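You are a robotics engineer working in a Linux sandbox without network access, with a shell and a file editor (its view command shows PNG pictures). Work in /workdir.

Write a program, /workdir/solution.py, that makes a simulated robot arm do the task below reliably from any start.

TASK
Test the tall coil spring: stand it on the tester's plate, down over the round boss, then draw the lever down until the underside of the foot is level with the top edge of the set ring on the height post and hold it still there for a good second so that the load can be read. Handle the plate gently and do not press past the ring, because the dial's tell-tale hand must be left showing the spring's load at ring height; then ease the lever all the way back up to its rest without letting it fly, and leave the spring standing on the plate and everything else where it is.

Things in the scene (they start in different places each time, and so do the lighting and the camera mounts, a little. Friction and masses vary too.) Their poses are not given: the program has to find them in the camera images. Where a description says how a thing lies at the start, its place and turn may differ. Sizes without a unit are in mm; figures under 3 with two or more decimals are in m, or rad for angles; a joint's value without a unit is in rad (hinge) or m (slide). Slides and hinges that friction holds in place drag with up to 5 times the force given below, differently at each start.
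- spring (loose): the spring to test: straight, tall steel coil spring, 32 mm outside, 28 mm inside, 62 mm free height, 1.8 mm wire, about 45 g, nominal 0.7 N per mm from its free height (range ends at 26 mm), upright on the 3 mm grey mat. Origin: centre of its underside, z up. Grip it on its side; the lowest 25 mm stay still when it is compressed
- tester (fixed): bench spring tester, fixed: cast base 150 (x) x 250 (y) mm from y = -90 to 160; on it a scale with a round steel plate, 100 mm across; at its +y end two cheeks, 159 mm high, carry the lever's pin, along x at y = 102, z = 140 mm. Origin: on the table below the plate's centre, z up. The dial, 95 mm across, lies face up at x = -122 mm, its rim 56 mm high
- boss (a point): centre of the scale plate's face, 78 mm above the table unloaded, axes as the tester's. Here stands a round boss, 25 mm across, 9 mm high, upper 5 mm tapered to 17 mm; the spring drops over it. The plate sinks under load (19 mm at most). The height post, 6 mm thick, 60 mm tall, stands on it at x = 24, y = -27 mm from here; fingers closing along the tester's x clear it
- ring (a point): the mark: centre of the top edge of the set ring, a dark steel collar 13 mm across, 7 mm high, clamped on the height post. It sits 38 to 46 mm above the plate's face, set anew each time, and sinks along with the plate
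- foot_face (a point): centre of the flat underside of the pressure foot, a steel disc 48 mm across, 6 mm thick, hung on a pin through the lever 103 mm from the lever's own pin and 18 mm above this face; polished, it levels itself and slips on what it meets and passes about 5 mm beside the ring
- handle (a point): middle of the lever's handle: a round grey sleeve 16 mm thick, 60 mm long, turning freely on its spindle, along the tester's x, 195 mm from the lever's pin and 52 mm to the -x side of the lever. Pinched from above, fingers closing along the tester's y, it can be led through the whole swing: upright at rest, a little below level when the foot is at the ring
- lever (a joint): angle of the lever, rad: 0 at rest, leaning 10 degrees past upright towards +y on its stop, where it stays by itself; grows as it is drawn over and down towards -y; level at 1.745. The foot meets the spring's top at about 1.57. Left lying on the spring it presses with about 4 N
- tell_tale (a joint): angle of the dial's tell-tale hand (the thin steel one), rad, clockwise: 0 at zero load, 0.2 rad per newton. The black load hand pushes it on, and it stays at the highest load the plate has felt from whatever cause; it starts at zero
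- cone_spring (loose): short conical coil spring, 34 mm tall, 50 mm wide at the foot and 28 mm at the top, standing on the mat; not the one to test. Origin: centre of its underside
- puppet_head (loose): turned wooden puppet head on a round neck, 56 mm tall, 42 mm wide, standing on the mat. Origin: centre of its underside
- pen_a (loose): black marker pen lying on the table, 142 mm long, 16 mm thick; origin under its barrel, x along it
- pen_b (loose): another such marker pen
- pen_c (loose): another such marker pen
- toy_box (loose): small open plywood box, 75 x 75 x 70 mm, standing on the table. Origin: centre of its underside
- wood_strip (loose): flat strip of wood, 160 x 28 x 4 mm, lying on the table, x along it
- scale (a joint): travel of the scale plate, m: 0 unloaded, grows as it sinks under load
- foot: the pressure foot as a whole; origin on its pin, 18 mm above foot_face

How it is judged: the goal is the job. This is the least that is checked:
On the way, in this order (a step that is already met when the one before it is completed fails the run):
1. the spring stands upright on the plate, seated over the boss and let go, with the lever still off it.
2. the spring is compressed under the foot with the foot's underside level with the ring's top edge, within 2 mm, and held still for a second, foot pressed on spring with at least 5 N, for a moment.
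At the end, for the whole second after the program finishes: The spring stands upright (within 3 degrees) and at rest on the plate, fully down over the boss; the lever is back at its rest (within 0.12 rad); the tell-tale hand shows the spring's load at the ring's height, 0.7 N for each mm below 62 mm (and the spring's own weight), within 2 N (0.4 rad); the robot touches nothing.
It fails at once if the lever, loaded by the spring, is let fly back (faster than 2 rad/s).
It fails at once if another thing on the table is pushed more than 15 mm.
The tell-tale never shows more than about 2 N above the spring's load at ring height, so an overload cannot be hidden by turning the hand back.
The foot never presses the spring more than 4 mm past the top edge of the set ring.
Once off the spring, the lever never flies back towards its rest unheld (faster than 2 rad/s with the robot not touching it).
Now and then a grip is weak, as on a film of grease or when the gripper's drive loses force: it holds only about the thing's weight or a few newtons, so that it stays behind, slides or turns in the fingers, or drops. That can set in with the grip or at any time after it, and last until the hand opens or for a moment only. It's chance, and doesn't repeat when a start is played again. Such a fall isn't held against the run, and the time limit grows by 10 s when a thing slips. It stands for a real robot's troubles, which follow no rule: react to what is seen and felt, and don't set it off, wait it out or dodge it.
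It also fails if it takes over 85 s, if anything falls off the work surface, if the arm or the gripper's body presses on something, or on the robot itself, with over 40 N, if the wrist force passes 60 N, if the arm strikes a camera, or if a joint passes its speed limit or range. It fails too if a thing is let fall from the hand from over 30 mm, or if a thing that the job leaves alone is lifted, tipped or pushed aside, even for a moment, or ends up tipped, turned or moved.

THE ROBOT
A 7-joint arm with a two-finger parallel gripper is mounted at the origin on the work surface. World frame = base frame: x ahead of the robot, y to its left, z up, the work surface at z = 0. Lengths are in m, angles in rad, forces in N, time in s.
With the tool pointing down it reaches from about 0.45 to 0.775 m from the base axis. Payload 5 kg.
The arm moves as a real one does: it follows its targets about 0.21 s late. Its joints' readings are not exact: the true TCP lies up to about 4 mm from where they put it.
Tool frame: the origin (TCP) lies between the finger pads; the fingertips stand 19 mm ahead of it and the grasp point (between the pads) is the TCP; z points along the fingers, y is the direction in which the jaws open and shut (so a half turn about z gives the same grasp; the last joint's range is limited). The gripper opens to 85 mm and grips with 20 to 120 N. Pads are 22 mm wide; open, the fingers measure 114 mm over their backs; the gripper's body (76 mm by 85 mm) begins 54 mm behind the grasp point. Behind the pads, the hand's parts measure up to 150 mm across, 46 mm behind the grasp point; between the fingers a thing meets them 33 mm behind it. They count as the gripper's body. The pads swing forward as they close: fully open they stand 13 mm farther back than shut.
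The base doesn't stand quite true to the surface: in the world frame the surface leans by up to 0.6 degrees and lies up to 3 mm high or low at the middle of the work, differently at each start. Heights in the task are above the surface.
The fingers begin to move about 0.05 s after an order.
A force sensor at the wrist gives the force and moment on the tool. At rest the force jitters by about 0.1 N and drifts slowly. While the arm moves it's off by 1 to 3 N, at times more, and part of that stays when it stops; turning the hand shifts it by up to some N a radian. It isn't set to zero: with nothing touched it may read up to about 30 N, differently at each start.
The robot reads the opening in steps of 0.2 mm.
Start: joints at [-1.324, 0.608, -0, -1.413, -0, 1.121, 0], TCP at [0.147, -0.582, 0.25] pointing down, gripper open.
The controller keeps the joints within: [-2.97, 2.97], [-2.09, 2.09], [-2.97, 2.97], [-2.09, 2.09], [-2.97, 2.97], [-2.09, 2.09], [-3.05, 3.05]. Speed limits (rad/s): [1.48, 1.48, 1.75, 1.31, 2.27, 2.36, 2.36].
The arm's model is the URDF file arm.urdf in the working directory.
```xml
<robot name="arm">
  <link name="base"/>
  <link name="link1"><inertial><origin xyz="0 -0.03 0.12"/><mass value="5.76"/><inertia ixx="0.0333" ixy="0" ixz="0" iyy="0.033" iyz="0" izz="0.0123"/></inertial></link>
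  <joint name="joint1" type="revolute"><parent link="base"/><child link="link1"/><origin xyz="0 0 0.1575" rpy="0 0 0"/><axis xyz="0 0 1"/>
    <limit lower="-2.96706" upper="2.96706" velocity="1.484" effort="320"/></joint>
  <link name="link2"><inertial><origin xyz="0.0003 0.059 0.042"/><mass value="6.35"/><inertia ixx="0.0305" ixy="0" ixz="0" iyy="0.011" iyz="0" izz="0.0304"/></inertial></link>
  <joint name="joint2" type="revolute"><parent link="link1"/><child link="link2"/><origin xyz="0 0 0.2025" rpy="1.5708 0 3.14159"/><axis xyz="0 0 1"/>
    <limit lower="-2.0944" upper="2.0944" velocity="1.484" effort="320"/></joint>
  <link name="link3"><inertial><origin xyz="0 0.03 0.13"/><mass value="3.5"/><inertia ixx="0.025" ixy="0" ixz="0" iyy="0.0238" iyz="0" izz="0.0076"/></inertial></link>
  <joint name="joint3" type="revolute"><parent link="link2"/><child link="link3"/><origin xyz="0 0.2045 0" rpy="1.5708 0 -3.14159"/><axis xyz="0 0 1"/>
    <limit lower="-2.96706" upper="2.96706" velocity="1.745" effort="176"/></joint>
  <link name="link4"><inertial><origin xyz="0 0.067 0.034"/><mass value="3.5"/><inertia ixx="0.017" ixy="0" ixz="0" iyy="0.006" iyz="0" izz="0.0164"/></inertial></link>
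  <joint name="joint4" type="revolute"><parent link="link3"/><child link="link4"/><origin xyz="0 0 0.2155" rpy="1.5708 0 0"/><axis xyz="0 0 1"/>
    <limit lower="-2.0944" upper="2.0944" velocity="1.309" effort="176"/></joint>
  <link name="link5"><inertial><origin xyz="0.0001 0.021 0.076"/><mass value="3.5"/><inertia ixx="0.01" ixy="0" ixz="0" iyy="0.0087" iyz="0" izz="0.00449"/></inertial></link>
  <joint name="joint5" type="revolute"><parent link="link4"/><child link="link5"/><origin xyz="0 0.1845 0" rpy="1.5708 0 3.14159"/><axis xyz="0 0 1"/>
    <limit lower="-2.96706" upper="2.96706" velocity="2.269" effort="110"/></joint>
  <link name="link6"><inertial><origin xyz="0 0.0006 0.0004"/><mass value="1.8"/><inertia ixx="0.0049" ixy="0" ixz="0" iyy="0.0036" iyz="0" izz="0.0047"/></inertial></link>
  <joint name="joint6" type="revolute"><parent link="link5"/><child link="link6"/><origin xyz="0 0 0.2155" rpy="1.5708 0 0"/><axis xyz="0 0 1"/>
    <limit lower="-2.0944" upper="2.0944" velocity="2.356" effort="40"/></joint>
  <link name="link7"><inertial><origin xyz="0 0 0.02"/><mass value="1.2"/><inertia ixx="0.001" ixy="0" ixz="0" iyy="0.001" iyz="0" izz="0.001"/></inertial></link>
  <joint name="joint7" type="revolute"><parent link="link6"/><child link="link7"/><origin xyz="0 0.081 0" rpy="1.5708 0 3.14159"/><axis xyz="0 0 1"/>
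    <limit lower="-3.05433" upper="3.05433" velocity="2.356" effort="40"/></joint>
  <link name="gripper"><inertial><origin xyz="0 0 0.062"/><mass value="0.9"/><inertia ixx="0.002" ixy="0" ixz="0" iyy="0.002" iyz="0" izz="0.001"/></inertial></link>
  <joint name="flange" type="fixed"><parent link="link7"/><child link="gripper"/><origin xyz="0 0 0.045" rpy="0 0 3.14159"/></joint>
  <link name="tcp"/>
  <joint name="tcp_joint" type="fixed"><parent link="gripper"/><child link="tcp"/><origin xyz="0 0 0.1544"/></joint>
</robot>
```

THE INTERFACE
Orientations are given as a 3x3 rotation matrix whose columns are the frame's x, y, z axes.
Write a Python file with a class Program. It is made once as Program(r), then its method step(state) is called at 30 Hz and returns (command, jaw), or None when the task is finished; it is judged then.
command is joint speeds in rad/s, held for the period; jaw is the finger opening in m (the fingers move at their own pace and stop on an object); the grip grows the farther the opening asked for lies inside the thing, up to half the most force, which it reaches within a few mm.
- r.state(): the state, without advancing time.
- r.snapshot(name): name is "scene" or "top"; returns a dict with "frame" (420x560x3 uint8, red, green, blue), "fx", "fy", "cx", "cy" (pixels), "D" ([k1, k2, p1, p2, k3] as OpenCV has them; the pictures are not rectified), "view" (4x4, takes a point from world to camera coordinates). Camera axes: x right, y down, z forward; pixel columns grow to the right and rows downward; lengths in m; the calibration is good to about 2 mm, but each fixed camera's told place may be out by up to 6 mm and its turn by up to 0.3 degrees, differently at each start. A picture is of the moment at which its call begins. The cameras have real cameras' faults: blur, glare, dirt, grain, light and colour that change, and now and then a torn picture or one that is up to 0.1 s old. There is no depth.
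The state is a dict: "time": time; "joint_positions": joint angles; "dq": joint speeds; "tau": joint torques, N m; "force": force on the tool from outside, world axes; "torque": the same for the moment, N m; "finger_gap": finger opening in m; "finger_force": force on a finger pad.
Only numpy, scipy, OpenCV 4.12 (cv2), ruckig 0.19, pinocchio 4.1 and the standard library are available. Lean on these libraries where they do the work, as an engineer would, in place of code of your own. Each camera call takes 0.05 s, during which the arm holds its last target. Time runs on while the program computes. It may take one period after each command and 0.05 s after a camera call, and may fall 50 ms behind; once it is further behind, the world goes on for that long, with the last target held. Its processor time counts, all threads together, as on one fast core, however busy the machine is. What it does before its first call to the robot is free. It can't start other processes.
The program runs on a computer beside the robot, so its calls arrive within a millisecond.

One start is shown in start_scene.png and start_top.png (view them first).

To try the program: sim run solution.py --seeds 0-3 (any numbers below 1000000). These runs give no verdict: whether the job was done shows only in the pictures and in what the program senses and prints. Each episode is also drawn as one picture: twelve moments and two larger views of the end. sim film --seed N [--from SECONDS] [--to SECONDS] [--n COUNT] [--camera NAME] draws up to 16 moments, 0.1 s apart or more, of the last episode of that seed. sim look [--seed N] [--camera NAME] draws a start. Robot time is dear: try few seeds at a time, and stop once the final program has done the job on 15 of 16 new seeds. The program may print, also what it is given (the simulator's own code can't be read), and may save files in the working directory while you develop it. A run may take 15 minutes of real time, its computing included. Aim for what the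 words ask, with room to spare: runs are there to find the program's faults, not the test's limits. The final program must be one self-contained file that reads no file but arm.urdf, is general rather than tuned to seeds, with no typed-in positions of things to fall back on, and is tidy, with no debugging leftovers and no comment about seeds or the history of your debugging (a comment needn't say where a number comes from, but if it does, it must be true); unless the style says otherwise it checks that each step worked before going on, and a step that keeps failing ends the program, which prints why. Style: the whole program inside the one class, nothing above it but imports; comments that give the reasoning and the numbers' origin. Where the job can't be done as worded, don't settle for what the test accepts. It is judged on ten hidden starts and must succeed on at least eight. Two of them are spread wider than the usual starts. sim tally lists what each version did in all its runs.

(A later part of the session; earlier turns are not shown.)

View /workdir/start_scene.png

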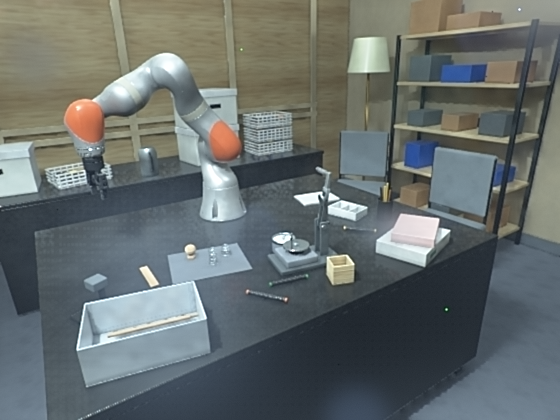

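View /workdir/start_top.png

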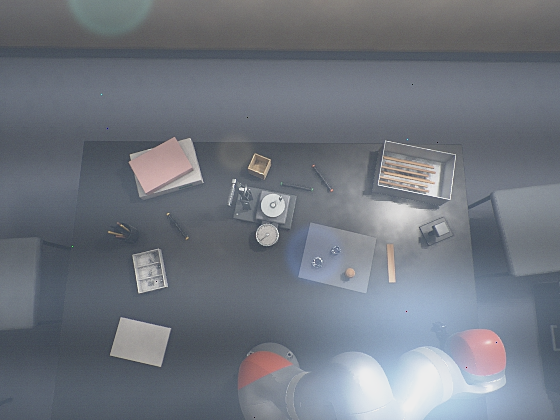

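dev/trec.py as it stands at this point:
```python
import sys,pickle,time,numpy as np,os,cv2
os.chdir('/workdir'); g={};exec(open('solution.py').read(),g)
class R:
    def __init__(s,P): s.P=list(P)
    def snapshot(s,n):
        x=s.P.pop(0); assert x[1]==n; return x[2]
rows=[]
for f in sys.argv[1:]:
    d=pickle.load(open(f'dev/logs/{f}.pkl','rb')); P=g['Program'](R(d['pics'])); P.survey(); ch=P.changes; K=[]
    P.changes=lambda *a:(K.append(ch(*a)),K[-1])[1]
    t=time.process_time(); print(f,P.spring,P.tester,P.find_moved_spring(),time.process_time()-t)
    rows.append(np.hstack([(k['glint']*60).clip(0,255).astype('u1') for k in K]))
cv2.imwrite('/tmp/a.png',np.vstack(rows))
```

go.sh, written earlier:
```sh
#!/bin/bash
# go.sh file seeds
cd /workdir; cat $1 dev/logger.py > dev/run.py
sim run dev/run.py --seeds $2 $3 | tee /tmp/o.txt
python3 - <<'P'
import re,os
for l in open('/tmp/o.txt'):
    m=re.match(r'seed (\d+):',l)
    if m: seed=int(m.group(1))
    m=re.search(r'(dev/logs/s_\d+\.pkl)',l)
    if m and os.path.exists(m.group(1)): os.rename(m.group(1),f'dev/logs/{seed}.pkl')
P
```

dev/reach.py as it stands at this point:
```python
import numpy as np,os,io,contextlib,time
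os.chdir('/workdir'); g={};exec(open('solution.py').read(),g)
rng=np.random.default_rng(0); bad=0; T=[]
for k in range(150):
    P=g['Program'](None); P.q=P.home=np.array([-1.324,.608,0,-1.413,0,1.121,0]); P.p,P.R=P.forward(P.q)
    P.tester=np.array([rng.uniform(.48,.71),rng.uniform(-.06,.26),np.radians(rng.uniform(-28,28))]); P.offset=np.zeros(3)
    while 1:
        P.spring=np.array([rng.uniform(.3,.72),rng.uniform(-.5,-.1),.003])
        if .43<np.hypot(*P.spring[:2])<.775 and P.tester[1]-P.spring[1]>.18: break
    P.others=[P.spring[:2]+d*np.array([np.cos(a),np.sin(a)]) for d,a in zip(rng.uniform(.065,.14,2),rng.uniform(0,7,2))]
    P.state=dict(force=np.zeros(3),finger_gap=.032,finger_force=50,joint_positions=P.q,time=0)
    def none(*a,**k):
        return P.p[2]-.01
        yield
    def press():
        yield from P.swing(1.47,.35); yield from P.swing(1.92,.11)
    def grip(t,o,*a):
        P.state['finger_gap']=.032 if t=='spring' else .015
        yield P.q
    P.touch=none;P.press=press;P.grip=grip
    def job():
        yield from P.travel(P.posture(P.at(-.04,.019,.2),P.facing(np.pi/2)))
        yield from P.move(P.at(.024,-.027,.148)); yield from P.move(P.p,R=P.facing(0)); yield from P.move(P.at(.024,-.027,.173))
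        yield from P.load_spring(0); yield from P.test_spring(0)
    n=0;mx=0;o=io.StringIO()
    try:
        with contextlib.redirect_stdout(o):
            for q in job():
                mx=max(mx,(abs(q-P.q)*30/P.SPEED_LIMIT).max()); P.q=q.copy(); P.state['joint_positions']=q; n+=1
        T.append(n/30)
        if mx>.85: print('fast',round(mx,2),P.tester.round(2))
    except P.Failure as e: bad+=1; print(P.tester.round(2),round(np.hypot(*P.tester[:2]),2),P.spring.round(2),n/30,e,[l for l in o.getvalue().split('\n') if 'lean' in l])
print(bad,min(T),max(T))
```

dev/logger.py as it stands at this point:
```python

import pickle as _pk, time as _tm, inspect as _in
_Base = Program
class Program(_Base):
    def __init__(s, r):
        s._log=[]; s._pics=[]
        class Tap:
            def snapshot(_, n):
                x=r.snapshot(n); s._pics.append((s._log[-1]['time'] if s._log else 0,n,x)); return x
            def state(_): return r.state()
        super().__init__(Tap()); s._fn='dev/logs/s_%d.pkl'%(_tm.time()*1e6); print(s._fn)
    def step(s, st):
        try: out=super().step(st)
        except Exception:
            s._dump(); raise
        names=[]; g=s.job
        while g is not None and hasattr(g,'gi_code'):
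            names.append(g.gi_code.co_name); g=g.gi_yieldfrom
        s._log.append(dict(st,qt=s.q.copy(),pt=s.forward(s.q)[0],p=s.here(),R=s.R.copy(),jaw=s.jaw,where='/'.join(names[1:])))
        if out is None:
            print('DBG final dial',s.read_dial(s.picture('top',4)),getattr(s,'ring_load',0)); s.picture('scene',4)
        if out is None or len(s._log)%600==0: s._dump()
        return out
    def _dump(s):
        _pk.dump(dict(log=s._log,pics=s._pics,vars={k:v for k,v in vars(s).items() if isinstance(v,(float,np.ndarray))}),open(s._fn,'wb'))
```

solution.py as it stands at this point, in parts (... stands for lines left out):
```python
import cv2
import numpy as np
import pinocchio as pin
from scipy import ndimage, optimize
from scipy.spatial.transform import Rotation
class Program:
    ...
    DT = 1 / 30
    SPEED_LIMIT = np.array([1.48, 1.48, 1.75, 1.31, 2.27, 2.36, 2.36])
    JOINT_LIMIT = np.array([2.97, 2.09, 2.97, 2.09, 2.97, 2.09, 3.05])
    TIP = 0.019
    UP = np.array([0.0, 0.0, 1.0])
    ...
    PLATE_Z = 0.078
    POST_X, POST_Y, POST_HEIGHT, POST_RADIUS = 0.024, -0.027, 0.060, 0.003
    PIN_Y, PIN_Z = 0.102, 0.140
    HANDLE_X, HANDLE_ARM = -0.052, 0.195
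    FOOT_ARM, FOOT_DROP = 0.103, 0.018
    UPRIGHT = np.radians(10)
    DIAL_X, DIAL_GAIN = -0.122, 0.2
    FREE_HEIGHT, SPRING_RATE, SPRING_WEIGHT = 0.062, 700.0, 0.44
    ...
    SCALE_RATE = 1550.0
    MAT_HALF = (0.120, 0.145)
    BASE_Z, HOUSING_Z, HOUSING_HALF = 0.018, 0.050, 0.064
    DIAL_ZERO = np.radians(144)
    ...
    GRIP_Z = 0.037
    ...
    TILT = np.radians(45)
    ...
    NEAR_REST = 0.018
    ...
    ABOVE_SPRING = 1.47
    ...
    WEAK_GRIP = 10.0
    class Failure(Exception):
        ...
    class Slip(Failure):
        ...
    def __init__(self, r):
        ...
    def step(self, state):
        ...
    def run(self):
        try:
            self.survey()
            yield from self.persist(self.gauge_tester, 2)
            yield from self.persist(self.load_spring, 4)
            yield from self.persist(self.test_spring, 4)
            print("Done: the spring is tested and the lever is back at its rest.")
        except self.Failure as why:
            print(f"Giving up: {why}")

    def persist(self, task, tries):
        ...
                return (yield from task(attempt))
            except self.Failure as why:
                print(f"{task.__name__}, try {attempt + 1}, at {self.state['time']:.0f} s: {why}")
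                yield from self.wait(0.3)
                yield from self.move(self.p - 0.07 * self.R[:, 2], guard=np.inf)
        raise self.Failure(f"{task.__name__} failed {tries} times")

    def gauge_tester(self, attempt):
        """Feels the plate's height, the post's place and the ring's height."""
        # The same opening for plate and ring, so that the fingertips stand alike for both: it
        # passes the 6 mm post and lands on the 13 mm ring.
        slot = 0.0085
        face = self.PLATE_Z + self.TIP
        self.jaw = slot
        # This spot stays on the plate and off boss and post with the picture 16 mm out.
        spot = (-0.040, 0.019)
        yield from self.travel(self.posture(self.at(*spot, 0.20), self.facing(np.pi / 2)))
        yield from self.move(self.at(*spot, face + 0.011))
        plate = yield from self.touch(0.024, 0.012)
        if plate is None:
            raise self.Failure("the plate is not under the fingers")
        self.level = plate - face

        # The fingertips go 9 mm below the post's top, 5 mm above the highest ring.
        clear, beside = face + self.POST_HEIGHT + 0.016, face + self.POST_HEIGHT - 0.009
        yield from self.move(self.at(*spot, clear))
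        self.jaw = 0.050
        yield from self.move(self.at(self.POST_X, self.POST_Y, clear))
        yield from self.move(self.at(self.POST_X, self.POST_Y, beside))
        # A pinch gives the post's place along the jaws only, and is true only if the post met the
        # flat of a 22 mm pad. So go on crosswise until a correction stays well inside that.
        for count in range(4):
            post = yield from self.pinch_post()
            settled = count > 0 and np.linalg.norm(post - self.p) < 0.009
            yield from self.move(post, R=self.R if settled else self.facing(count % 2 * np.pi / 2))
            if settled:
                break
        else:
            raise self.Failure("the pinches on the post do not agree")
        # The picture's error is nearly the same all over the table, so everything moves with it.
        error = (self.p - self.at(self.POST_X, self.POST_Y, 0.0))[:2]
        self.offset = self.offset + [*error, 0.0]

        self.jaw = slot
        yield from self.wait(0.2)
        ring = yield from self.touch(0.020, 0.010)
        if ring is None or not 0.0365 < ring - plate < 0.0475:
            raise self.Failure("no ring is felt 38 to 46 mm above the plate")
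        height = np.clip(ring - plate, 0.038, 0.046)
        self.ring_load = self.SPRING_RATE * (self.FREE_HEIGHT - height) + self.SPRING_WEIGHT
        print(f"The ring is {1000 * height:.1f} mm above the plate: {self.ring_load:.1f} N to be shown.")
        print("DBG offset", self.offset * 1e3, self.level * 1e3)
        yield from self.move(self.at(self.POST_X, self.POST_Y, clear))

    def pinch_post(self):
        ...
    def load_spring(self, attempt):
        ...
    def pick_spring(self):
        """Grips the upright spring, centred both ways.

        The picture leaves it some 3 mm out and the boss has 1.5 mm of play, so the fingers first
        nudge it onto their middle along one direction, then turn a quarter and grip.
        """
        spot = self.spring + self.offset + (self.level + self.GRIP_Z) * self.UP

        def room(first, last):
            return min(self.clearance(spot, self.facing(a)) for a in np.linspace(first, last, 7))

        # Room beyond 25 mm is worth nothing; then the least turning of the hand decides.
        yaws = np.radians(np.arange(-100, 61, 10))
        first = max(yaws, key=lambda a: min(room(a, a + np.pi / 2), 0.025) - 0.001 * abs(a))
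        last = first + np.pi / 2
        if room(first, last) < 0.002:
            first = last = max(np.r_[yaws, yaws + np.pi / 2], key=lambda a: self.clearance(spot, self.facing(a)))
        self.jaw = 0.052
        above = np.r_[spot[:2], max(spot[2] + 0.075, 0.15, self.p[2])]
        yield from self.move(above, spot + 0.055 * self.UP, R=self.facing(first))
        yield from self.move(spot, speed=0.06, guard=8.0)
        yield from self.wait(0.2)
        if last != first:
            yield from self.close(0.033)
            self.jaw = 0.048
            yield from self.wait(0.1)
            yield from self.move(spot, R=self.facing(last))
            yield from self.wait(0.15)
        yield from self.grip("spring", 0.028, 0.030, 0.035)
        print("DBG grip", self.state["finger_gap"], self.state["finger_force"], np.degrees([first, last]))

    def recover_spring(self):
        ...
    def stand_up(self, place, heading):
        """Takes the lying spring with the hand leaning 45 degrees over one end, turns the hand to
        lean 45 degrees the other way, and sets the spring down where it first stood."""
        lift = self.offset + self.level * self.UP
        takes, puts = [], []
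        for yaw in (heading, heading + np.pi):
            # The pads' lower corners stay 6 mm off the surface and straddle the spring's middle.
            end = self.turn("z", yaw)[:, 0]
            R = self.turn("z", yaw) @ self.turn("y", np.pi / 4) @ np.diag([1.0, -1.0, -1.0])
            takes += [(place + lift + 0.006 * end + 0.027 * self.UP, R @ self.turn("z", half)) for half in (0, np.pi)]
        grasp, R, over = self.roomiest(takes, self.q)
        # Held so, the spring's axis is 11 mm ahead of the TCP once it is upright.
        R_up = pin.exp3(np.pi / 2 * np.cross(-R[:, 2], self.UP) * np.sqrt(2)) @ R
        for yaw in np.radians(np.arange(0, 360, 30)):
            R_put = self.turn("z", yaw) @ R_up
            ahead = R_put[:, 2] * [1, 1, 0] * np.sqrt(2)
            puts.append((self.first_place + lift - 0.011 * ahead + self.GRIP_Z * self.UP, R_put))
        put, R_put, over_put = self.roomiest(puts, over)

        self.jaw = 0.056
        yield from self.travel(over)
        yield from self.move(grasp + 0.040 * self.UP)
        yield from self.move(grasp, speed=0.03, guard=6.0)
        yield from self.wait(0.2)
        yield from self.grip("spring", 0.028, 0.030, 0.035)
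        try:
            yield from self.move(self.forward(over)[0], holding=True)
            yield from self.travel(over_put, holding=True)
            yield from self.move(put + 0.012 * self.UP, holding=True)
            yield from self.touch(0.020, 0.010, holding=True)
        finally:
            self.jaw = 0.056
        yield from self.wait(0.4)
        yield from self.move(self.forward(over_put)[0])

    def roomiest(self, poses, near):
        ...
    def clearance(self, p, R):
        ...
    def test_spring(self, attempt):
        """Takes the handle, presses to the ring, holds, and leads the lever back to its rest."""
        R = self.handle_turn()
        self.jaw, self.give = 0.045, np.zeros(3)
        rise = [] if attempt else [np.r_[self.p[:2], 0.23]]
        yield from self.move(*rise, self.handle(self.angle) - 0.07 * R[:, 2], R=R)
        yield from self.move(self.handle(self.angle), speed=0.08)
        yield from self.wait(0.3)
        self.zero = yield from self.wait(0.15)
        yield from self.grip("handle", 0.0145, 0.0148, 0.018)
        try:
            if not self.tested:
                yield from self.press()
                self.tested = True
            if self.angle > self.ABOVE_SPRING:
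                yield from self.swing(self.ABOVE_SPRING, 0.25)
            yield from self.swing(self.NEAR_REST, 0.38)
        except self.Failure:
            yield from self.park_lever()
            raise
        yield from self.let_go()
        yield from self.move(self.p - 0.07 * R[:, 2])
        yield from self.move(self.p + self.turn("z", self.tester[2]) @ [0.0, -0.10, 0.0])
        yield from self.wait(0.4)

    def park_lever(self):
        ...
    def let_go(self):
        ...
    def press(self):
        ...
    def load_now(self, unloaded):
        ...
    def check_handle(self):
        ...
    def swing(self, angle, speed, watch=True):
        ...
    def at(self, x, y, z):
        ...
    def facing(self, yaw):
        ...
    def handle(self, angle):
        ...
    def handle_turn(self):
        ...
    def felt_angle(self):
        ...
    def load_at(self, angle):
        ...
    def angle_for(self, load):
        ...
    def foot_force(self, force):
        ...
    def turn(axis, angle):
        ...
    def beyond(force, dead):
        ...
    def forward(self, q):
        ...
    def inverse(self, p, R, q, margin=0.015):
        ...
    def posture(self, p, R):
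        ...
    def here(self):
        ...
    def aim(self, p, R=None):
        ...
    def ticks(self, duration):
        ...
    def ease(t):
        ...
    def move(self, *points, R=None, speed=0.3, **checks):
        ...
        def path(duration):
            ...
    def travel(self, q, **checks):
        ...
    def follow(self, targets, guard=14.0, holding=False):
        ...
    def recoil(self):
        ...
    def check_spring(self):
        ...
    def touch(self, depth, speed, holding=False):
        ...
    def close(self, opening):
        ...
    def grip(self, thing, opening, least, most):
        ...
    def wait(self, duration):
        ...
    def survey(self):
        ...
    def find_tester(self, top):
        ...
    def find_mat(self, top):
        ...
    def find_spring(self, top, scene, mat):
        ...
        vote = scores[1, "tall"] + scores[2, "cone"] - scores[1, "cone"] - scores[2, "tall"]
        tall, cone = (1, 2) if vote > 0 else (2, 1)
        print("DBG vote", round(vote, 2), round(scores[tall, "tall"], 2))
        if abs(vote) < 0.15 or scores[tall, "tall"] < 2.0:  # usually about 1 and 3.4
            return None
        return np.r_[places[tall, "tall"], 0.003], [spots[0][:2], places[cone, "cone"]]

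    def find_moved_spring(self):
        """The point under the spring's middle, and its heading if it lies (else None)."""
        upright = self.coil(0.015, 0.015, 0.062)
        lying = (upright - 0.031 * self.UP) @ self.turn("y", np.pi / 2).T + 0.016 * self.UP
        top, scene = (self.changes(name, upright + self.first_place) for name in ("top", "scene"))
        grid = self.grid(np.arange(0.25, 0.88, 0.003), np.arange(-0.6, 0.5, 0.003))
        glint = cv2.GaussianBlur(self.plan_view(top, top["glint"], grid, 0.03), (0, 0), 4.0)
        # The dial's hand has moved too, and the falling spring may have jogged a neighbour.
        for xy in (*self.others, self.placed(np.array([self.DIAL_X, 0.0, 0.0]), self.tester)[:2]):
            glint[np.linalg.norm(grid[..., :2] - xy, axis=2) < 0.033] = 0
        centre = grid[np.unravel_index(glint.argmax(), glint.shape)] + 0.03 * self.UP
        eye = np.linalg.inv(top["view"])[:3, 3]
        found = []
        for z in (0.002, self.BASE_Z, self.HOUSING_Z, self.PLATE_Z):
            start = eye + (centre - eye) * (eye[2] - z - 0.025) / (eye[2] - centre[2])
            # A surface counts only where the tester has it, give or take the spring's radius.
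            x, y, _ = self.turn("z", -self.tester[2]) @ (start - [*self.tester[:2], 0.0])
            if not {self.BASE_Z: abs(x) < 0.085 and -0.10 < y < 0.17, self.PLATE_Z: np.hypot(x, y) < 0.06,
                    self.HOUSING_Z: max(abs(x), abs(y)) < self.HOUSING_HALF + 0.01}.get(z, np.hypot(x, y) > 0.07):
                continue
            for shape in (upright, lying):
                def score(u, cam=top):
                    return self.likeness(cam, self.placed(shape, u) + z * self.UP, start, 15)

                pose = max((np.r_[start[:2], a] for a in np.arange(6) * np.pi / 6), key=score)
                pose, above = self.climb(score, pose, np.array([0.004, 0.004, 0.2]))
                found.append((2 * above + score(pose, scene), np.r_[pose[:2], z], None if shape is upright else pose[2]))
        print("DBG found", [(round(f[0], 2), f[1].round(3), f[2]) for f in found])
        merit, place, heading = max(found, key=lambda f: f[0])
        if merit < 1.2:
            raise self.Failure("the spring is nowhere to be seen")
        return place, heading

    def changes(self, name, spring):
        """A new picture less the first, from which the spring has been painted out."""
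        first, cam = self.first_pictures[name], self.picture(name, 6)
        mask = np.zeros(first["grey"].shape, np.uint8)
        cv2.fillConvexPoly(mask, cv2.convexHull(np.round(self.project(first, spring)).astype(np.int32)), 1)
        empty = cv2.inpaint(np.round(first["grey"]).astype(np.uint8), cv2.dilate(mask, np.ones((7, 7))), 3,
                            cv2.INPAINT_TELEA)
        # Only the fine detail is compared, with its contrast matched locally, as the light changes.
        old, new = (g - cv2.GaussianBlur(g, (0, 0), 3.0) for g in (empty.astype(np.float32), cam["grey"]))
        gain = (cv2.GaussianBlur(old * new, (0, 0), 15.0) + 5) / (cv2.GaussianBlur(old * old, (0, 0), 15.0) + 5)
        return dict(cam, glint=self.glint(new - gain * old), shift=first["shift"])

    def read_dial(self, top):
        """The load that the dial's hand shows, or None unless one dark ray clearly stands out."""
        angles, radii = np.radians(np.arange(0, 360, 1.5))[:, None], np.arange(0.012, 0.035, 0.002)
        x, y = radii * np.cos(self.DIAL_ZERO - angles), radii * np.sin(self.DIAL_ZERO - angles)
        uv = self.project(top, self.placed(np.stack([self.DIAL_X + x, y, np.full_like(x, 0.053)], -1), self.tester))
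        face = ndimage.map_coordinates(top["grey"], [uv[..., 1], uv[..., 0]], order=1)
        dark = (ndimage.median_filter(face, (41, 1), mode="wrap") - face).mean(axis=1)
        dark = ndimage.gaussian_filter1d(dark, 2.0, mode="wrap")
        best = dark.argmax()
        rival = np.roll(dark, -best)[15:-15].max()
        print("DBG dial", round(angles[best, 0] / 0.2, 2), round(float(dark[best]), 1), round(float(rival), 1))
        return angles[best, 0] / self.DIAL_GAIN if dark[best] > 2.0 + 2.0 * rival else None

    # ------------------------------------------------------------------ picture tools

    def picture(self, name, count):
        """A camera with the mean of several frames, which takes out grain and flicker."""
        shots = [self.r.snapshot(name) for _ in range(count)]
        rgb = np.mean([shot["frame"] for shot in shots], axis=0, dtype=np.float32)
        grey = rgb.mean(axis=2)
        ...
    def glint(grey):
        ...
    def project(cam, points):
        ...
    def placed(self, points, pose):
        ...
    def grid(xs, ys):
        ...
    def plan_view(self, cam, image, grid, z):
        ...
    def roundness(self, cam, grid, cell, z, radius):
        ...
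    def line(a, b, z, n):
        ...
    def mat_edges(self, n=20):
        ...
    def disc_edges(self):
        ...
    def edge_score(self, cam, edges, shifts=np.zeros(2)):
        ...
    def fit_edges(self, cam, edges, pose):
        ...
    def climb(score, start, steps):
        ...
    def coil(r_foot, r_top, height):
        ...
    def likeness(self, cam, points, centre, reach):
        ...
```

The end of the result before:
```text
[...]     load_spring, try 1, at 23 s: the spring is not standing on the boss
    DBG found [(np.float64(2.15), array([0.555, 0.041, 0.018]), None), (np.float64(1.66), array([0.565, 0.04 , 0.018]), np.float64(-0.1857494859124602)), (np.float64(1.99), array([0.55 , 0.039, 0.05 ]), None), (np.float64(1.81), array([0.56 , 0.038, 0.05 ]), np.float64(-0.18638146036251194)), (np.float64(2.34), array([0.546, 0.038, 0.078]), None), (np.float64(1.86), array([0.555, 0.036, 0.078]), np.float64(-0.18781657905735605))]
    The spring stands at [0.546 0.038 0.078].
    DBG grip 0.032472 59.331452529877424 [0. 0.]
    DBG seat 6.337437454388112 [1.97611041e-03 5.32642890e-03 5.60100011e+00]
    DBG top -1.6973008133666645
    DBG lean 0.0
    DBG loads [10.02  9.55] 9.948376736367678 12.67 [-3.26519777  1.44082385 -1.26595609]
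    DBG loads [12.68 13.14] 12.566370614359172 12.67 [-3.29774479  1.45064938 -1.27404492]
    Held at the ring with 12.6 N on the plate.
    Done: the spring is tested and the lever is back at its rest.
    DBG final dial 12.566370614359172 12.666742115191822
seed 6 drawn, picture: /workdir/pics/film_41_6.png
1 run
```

```bash
cd /workdir; python3 - <<'E'
s=open('solution.py').read()
def between(a,b,new):
    global s
    i=s.index(a); j=s.index(b,i) if b else len(s)
    s=s[:i]+new+s[j:]
def rep(a,b):
    global s
    assert s.count(a)==1,(a,s.count(a)); s=s.replace(a,b)
rep('''        # Room beyond 25 mm is worth nothing; then the least turning of the hand decides.
        yaws = np.radians(np.arange(-100, 61, 10))
''','''        # Of the turns within the last joint's range, the roomiest; with 25 mm of room, the nearest.
        yaws = np.radians(np.arange(-120, 61, 10))
        yaws = yaws[self.tester[2] + yaws + np.pi / 2 - np.arctan2(spot[1], spot[0]) < 2.9]
''')
between('        """Takes the lying spring','        self.jaw = 0.056\n        yield from self.travel(over)','''        """Takes the lying spring with the hand leaning over one end, turns the hand a quarter so
        that this end comes up, and sets the spring down where it first stood."""
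        shift = self.offset + self.level * self.UP
        takes, puts = [], []
        for yaw in (heading, heading + np.pi):
            # The pads' lower corners stay 5 mm off the surface and straddle the spring's middle.
            grasp = place + shift + self.turn("z", yaw) @ [0.006, 0.0, 0.027]
            for lean in np.radians([45, 30]):
                R = self.turn("z", yaw) @ self.turn("y", lean) @ np.diag([1.0, -1.0, -1.0])
                takes += [(grasp, R), (grasp, R @ self.turn("z", np.pi))]
        grasp, R, over = self.roomiest(takes, self.q)
        end = -R[:, 2] * [1, 1, 0] / np.linalg.norm(R[:2, 2])
        R_up = pin.exp3(np.pi / 2 * np.cross(end, self.UP)) @ R
        for yaw in np.radians(np.arange(0, 360, 30)):
            # The spring's axis, 11 mm below the TCP when taken, is now 11 mm beside it.
            about = self.turn("z", yaw)
            puts.append((self.first_place + shift - 0.011 * about @ end + self.GRIP_Z * self.UP, about @ R_up))
        put, R_put, over_put = self.roomiest(puts, over)

''')
rep("put, R_put, over_put","put, _, over_put")
open('solution.py','w').write(s)
E
sed -i 's/return P.p\[2\]-.01$/return P.p[2]-.015/' dev/reach.py; export OMP_NUM_THREADS=1 OPENBLAS_NUM_THREADS=1; python3 dev/reach.py | tail -30
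(cat solution.py; echo "DELAY=1.4"; cat dev/inj.py) > dev/e3.py; dev/go.sh dev/e3.py 5 | grep -v "DBG dial\|dev/logs"
```

```text
[ 0.68  0.03 -0.23] 0.68 [ 0.32 -0.39  0.  ] 8.333333333333334 the point [ 0.459 -0.239  0.187] is out of reach []
[ 0.67 -0.06  0.38] 0.68 [ 0.44 -0.25  0.  ] 32.2 the point [ 0.632 -0.092  0.382] is out of reach ['DBG lean 0.0']
2 31.366666666666667 35.6
seed 5: stopped at 31.42 s: the force at the wrist passed 60 N (31.42 s, 0.2 s of it while the program computed)
  peaks (forces smoothed over 0.04 s; joint_speed as a share of its limit): {'wrist_N': 80.19, 'joint_speed': 0.79}
  printed:
    DBG vote 0.79 3.31
    The ring is 45.2 mm above the plate: 12.2 N to be shown.
    DBG offset [-1.17378677 -2.42702963  0.        ] 2.8442814123834093
    DBG grip 0.031816 58.95621098577976 [ 0. 90.]
    load_spring, try 1, at 21 s: the spring slipped out of the fingers
    DBG found [(np.float64(1.21), array([0.437, 0.179, 0.002]), None), (np.float64(1.05), array([0.435, 0.192, 0.002]), np.float64(2.7285111642728914))]
    The spring stands at [0.437 0.179 0.002].
seed 5 drawn, picture: /workdir/pics/film_42_5.png
1 run
```

```bash
cd /workdir; sim film --seed 5 --from 20 --to 24.5 --n 4 --camera top; ls -t pics | head -2; python3 -c "
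import pickle;d=pickle.load(open('dev/logs/5.pkl','rb'));print(len(d['pics']),d['log'][-1]['time'])"
```

View /workdir/pics/film_42_5.png

```text
picture: /workdir/pics/part_2_5.png
part_2_5.png
film_42_5.png
12 20.7667
```

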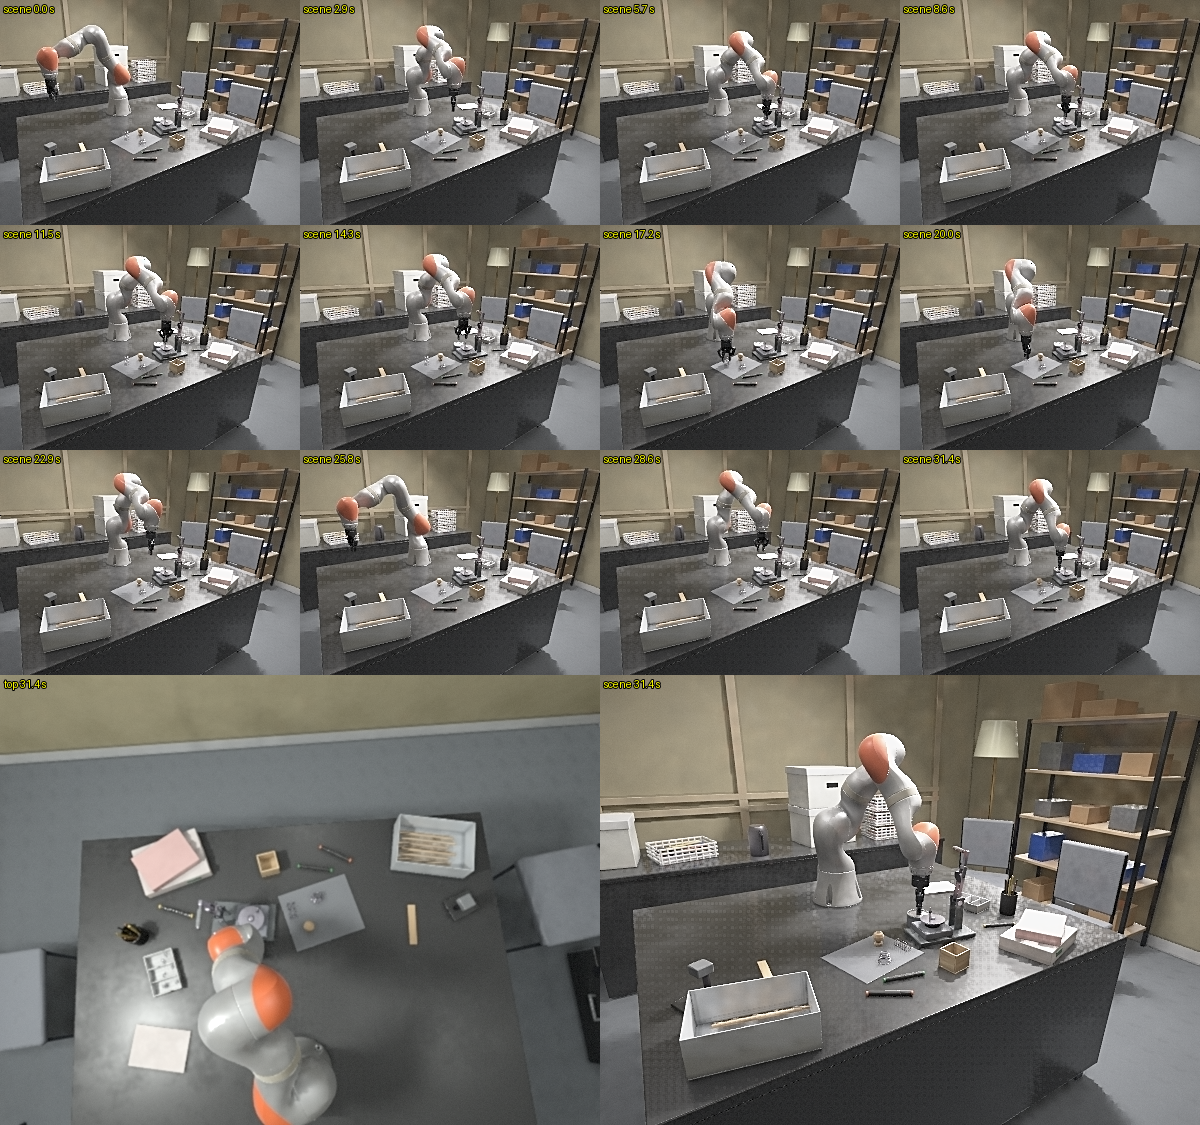

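```bash
cd /workdir; python3 - <<'E'
s=open('solution.py').read()
def between(a,b,new):
    global s
    i=s.index(a); j=s.index(b,i) if b else len(s)
    s=s[:i]+new+s[j:]
def rep(a,b):
    global s
    assert s.count(a)==1,(a,s.count(a)); s=s.replace(a,b)
between("    def find_moved_spring","    def changes",'''    def find_moved_spring(self):
        """The point under the spring's middle, and its heading if it lies (else None)."""
        upright = self.coil(0.015, 0.015, 0.062)
        top, scene = (self.changes(name, upright + self.first_place) for name in ("top", "scene"))
        grid = self.grid(np.arange(0.25, 0.88, 0.003), np.arange(-0.6, 0.5, 0.003))
        glint = cv2.GaussianBlur(self.plan_view(top, top["glint"], grid, 0.03), (0, 0), 4.0)
        # The dial's hand has moved too, and the falling spring may have jogged a neighbour.
        glint[np.linalg.norm(grid - self.placed(np.array([self.DIAL_X, 0.0, 0.0]), self.tester), axis=2) < 0.06] = 0
        for xy in self.others:
            glint[np.linalg.norm(grid[..., :2] - xy, axis=2) < 0.033] = 0
        found = []
        for _ in range(3):
            spot = grid[np.unravel_index(glint.argmax(), glint.shape)]
            glint[np.linalg.norm(grid - spot, axis=2) < 0.05] = 0
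            found += self.fit_spring(top, scene, upright, spot + 0.03 * self.UP)
        print("DBG found", [(round(float(f[0]), 2), f[1].round(3), f[2]) for f in sorted(found, key=lambda f: -f[0])[:4]])
        merit, place, heading = max(found, key=lambda fit: fit[0])
        if merit < 1.8:  # of 3; the spring scores 2.3 or more
            raise self.Failure("the spring is nowhere to be seen")
        return place, heading

    def fit_spring(self, top, scene, upright, point):
        """Merit, place and heading of the spring, standing or lying, on each surface that the top
        camera's ray through the point may meet. The side view tells the surfaces apart."""
        lying = (upright - 0.031 * self.UP) @ self.turn("y", np.pi / 2).T + 0.016 * self.UP
        eye = np.linalg.inv(top["view"])[:3, 3]
        for z in (0.002, self.BASE_Z, self.HOUSING_Z, self.PLATE_Z):
            start = eye + (point - eye) * (eye[2] - z - 0.025) / (eye[2] - point[2])
            x, y, _ = self.turn("z", -self.tester[2]) @ (start - [*self.tester[:2], 0.0])
            side = max(abs(x), abs(y))
            possible = {self.BASE_Z: abs(x) < 0.085 and -0.10 < y < 0.17 and side > self.HOUSING_HALF,
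                        self.HOUSING_Z: side < self.HOUSING_HALF + 0.01 and np.hypot(x, y) > 0.05,
                        self.PLATE_Z: np.hypot(x, y) < 0.06}
            if not possible.get(z, side > self.HOUSING_HALF):
                continue
            for shape in (upright, lying):
                def score(pose, cam=top):
                    return self.likeness(cam, self.placed(shape, pose) + z * self.UP, start, 15)

                pose = max((np.r_[start[:2], a] for a in np.arange(6) * np.pi / 6), key=score)
                pose, above = self.climb(score, pose, np.array([0.004, 0.004, 0.2]))
                yield 2 * above + score(pose, scene), np.r_[pose[:2], z], None if shape is upright else pose[2]

''')
between("        if room(first, last) < 0.002:","        self.jaw = 0.052",'''        if room(first, last) < 0.002:
            first = last = max(yaws + np.pi / 2, key=lambda a: room(a, a))
            if room(first, last) < -0.004:
                raise self.Failure("there is no room for the fingers beside the spring")
''')
rep('''        yield from self.move(self.p + self.turn("z", self.tester[2]) @ [0.0, -0.10, 0.0])
        yield from self.wait(0.4)
''','')
rep('''            print("Done: the spring is tested and the lever is back at its rest.")
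''','''            yield from self.sign_off()
''')
rep('''    def gauge_tester(''','''    def sign_off(self):
        """Swings the arm clear of the dial and reports what the tell-tale was left showing."""
        yield from self.travel(self.q - 0.3 * np.eye(7)[0])
        yield from self.wait(0.4)
        shown = self.read_dial(self.picture("top", 4))
        reading = "cannot be made out" if shown is None else f"shows {shown:.1f} N"
        print(f"Finished. The tell-tale {reading}; the load at the ring is {self.ring_load:.1f} N.")

    def gauge_tester(''')
between("        best = dark.argmax()","    # ------------------------------------------------------------------ picture tools",'''        # Below 5 N lies no test load, only the black hand once the lever is up.
        loads = angles[:, 0] / self.DIAL_GAIN
        dark[(loads < 5.0) | (loads > 28.0)] = 0
        best = dark.argmax()
        rival = np.roll(dark, -best)[15:-15].max()
        print("DBG dial", round(loads[best], 2), round(float(dark[best]), 1), round(float(rival), 1))
        return loads[best] if dark[best] > 2.0 + 2.0 * rival else None

''')
open('solution.py','w').write(s)
s=open('dev/logger.py').read()
s=s.replace("print('DBG final dial',s.read_dial(s.picture('top',4)),getattr(s,'ring_load',0)); ","").replace("len(s._log)%600==0","len(s._log)%150==0")
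open('dev/logger.py','w').write(s)
E
export OMP_NUM_THREADS=1 OPENBLAS_NUM_THREADS=1; python3 dev/reach.py | tail; python3 dev/trec.py drop4 drop5 drop6
(cat solution.py; echo "DELAY=1.4"; cat dev/inj.py) > dev/e3.py; dev/go.sh dev/e3.py 5 | grep -v "DBG dial\|dev/logs"
```

```text
0 30.066666666666666 34.56666666666667
DBG vote 0.94 3.47
DBG found [(2.65, array([ 0.471, -0.151,  0.002]), None), (2.65, array([ 0.472, -0.151,  0.002]), None), (2.2, array([ 0.489, -0.155,  0.002]), np.float64(2.9575617918354062)), (2.1, array([ 0.47 , -0.152,  0.002]), np.float64(2.9289434556729796))]
drop4 [ 0.46886337 -0.15684443  0.003     ] [ 0.66803988  0.05040211 -0.21340307] (array([ 0.47134398, -0.15064268,  0.002     ]), None) 0.38393310199999997
DBG vote 0.79 3.31
DBG found [(2.63, array([ 0.608, -0.017,  0.002]), np.float64(0.4008443969926804)), (2.02, array([ 0.54 , -0.087,  0.002]), np.float64(1.5021281203406445)), (1.9, array([ 0.613, -0.015,  0.002]), None), (1.53, array([ 0.609, -0.017,  0.002]), np.float64(0.40908940308028685))]
drop5 [ 0.54993911 -0.190105    0.003     ] [ 0.57544888  0.14476942 -0.1383255 ] (array([ 0.60829342, -0.01720357,  0.002     ]), np.float64(0.4008443969926804)) 0.3667232779999998
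DBG vote 0.95 3.41
DBG found [(2.3, array([0.545, 0.038, 0.078]), None), (1.93, array([0.557, 0.037, 0.078]), np.float64(-0.312484625828599)), (0.92, array([ 0.766, -0.432,  0.002]), np.float64(0.14258185896583112)), (0.83, array([ 0.753, -0.43 ,  0.002]), None)]
drop6 [ 0.5380114  -0.17792021  0.003     ] [ 0.55409576  0.07155986 -0.05296107] (array([0.54518698, 0.03792982, 0.078     ]), None) 0.29030677800000015
seed 5: ran (80.38 s, 0.57 s of it while the program computed)
  peaks (forces smoothed over 0.04 s; joint_speed as a share of its limit): {'wrist_N': 17.96, 'joint_speed': 0.79}
  printed:
    DBG vote 0.79 3.31
    The ring is 45.2 mm above the plate: 12.2 N to be shown.
    DBG offset [-1.17378677 -2.42702963  0.        ] 2.844265070290661
    DBG grip 0.031816 58.956120101502165 [ 0. 90.]
    load_spring, try 1, at 21 s: the spring slipped out of the fingers
    DBG found [(2.56, array([ 0.609, -0.013,  0.002]), np.float64(0.21062003121646633)), (2.0, array([ 0.54 , -0.087,  0.002]), np.float64(1.508660463981205)), (1.89, array([ 0.608, -0.014,  0.002]), np.float64(0.20607575899656772)), (1.82, array([ 0.616, -0.012,  0.002]), None)]
    The spring lies at [ 0.609 -0.013  0.002].
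    DBG grip 0.03198 58.83401751983911 [ 0. 90.]
    DBG seat 2.8076681813687943 [-2.50605072e-05 -6.21150492e-06  2.07605186e+00]
    DBG top -1.692580112460318
    DBG lean 0.0
    DBG loads [9.6 9.6] 8.901179185171081 12.19 [ 1.07267573  0.4154246  -0.55936225]
    DBG loads [12.49 11.96] 11.780972450961723 12.19 [ 1.09737252  0.4131461  -0.56051083]
    DBG loads [12.81 12.54] 11.780972450961723 12.19 [ 1.09771412  0.41301805 -0.5604311 ]
    Held at the ring with 12.2 N on the plate.
    Finished. The tell-tale shows 11.8 N; the load at the ring is 12.2 N.
seed 5 drawn, picture: /workdir/pics/film_43_5.png
1 run
```

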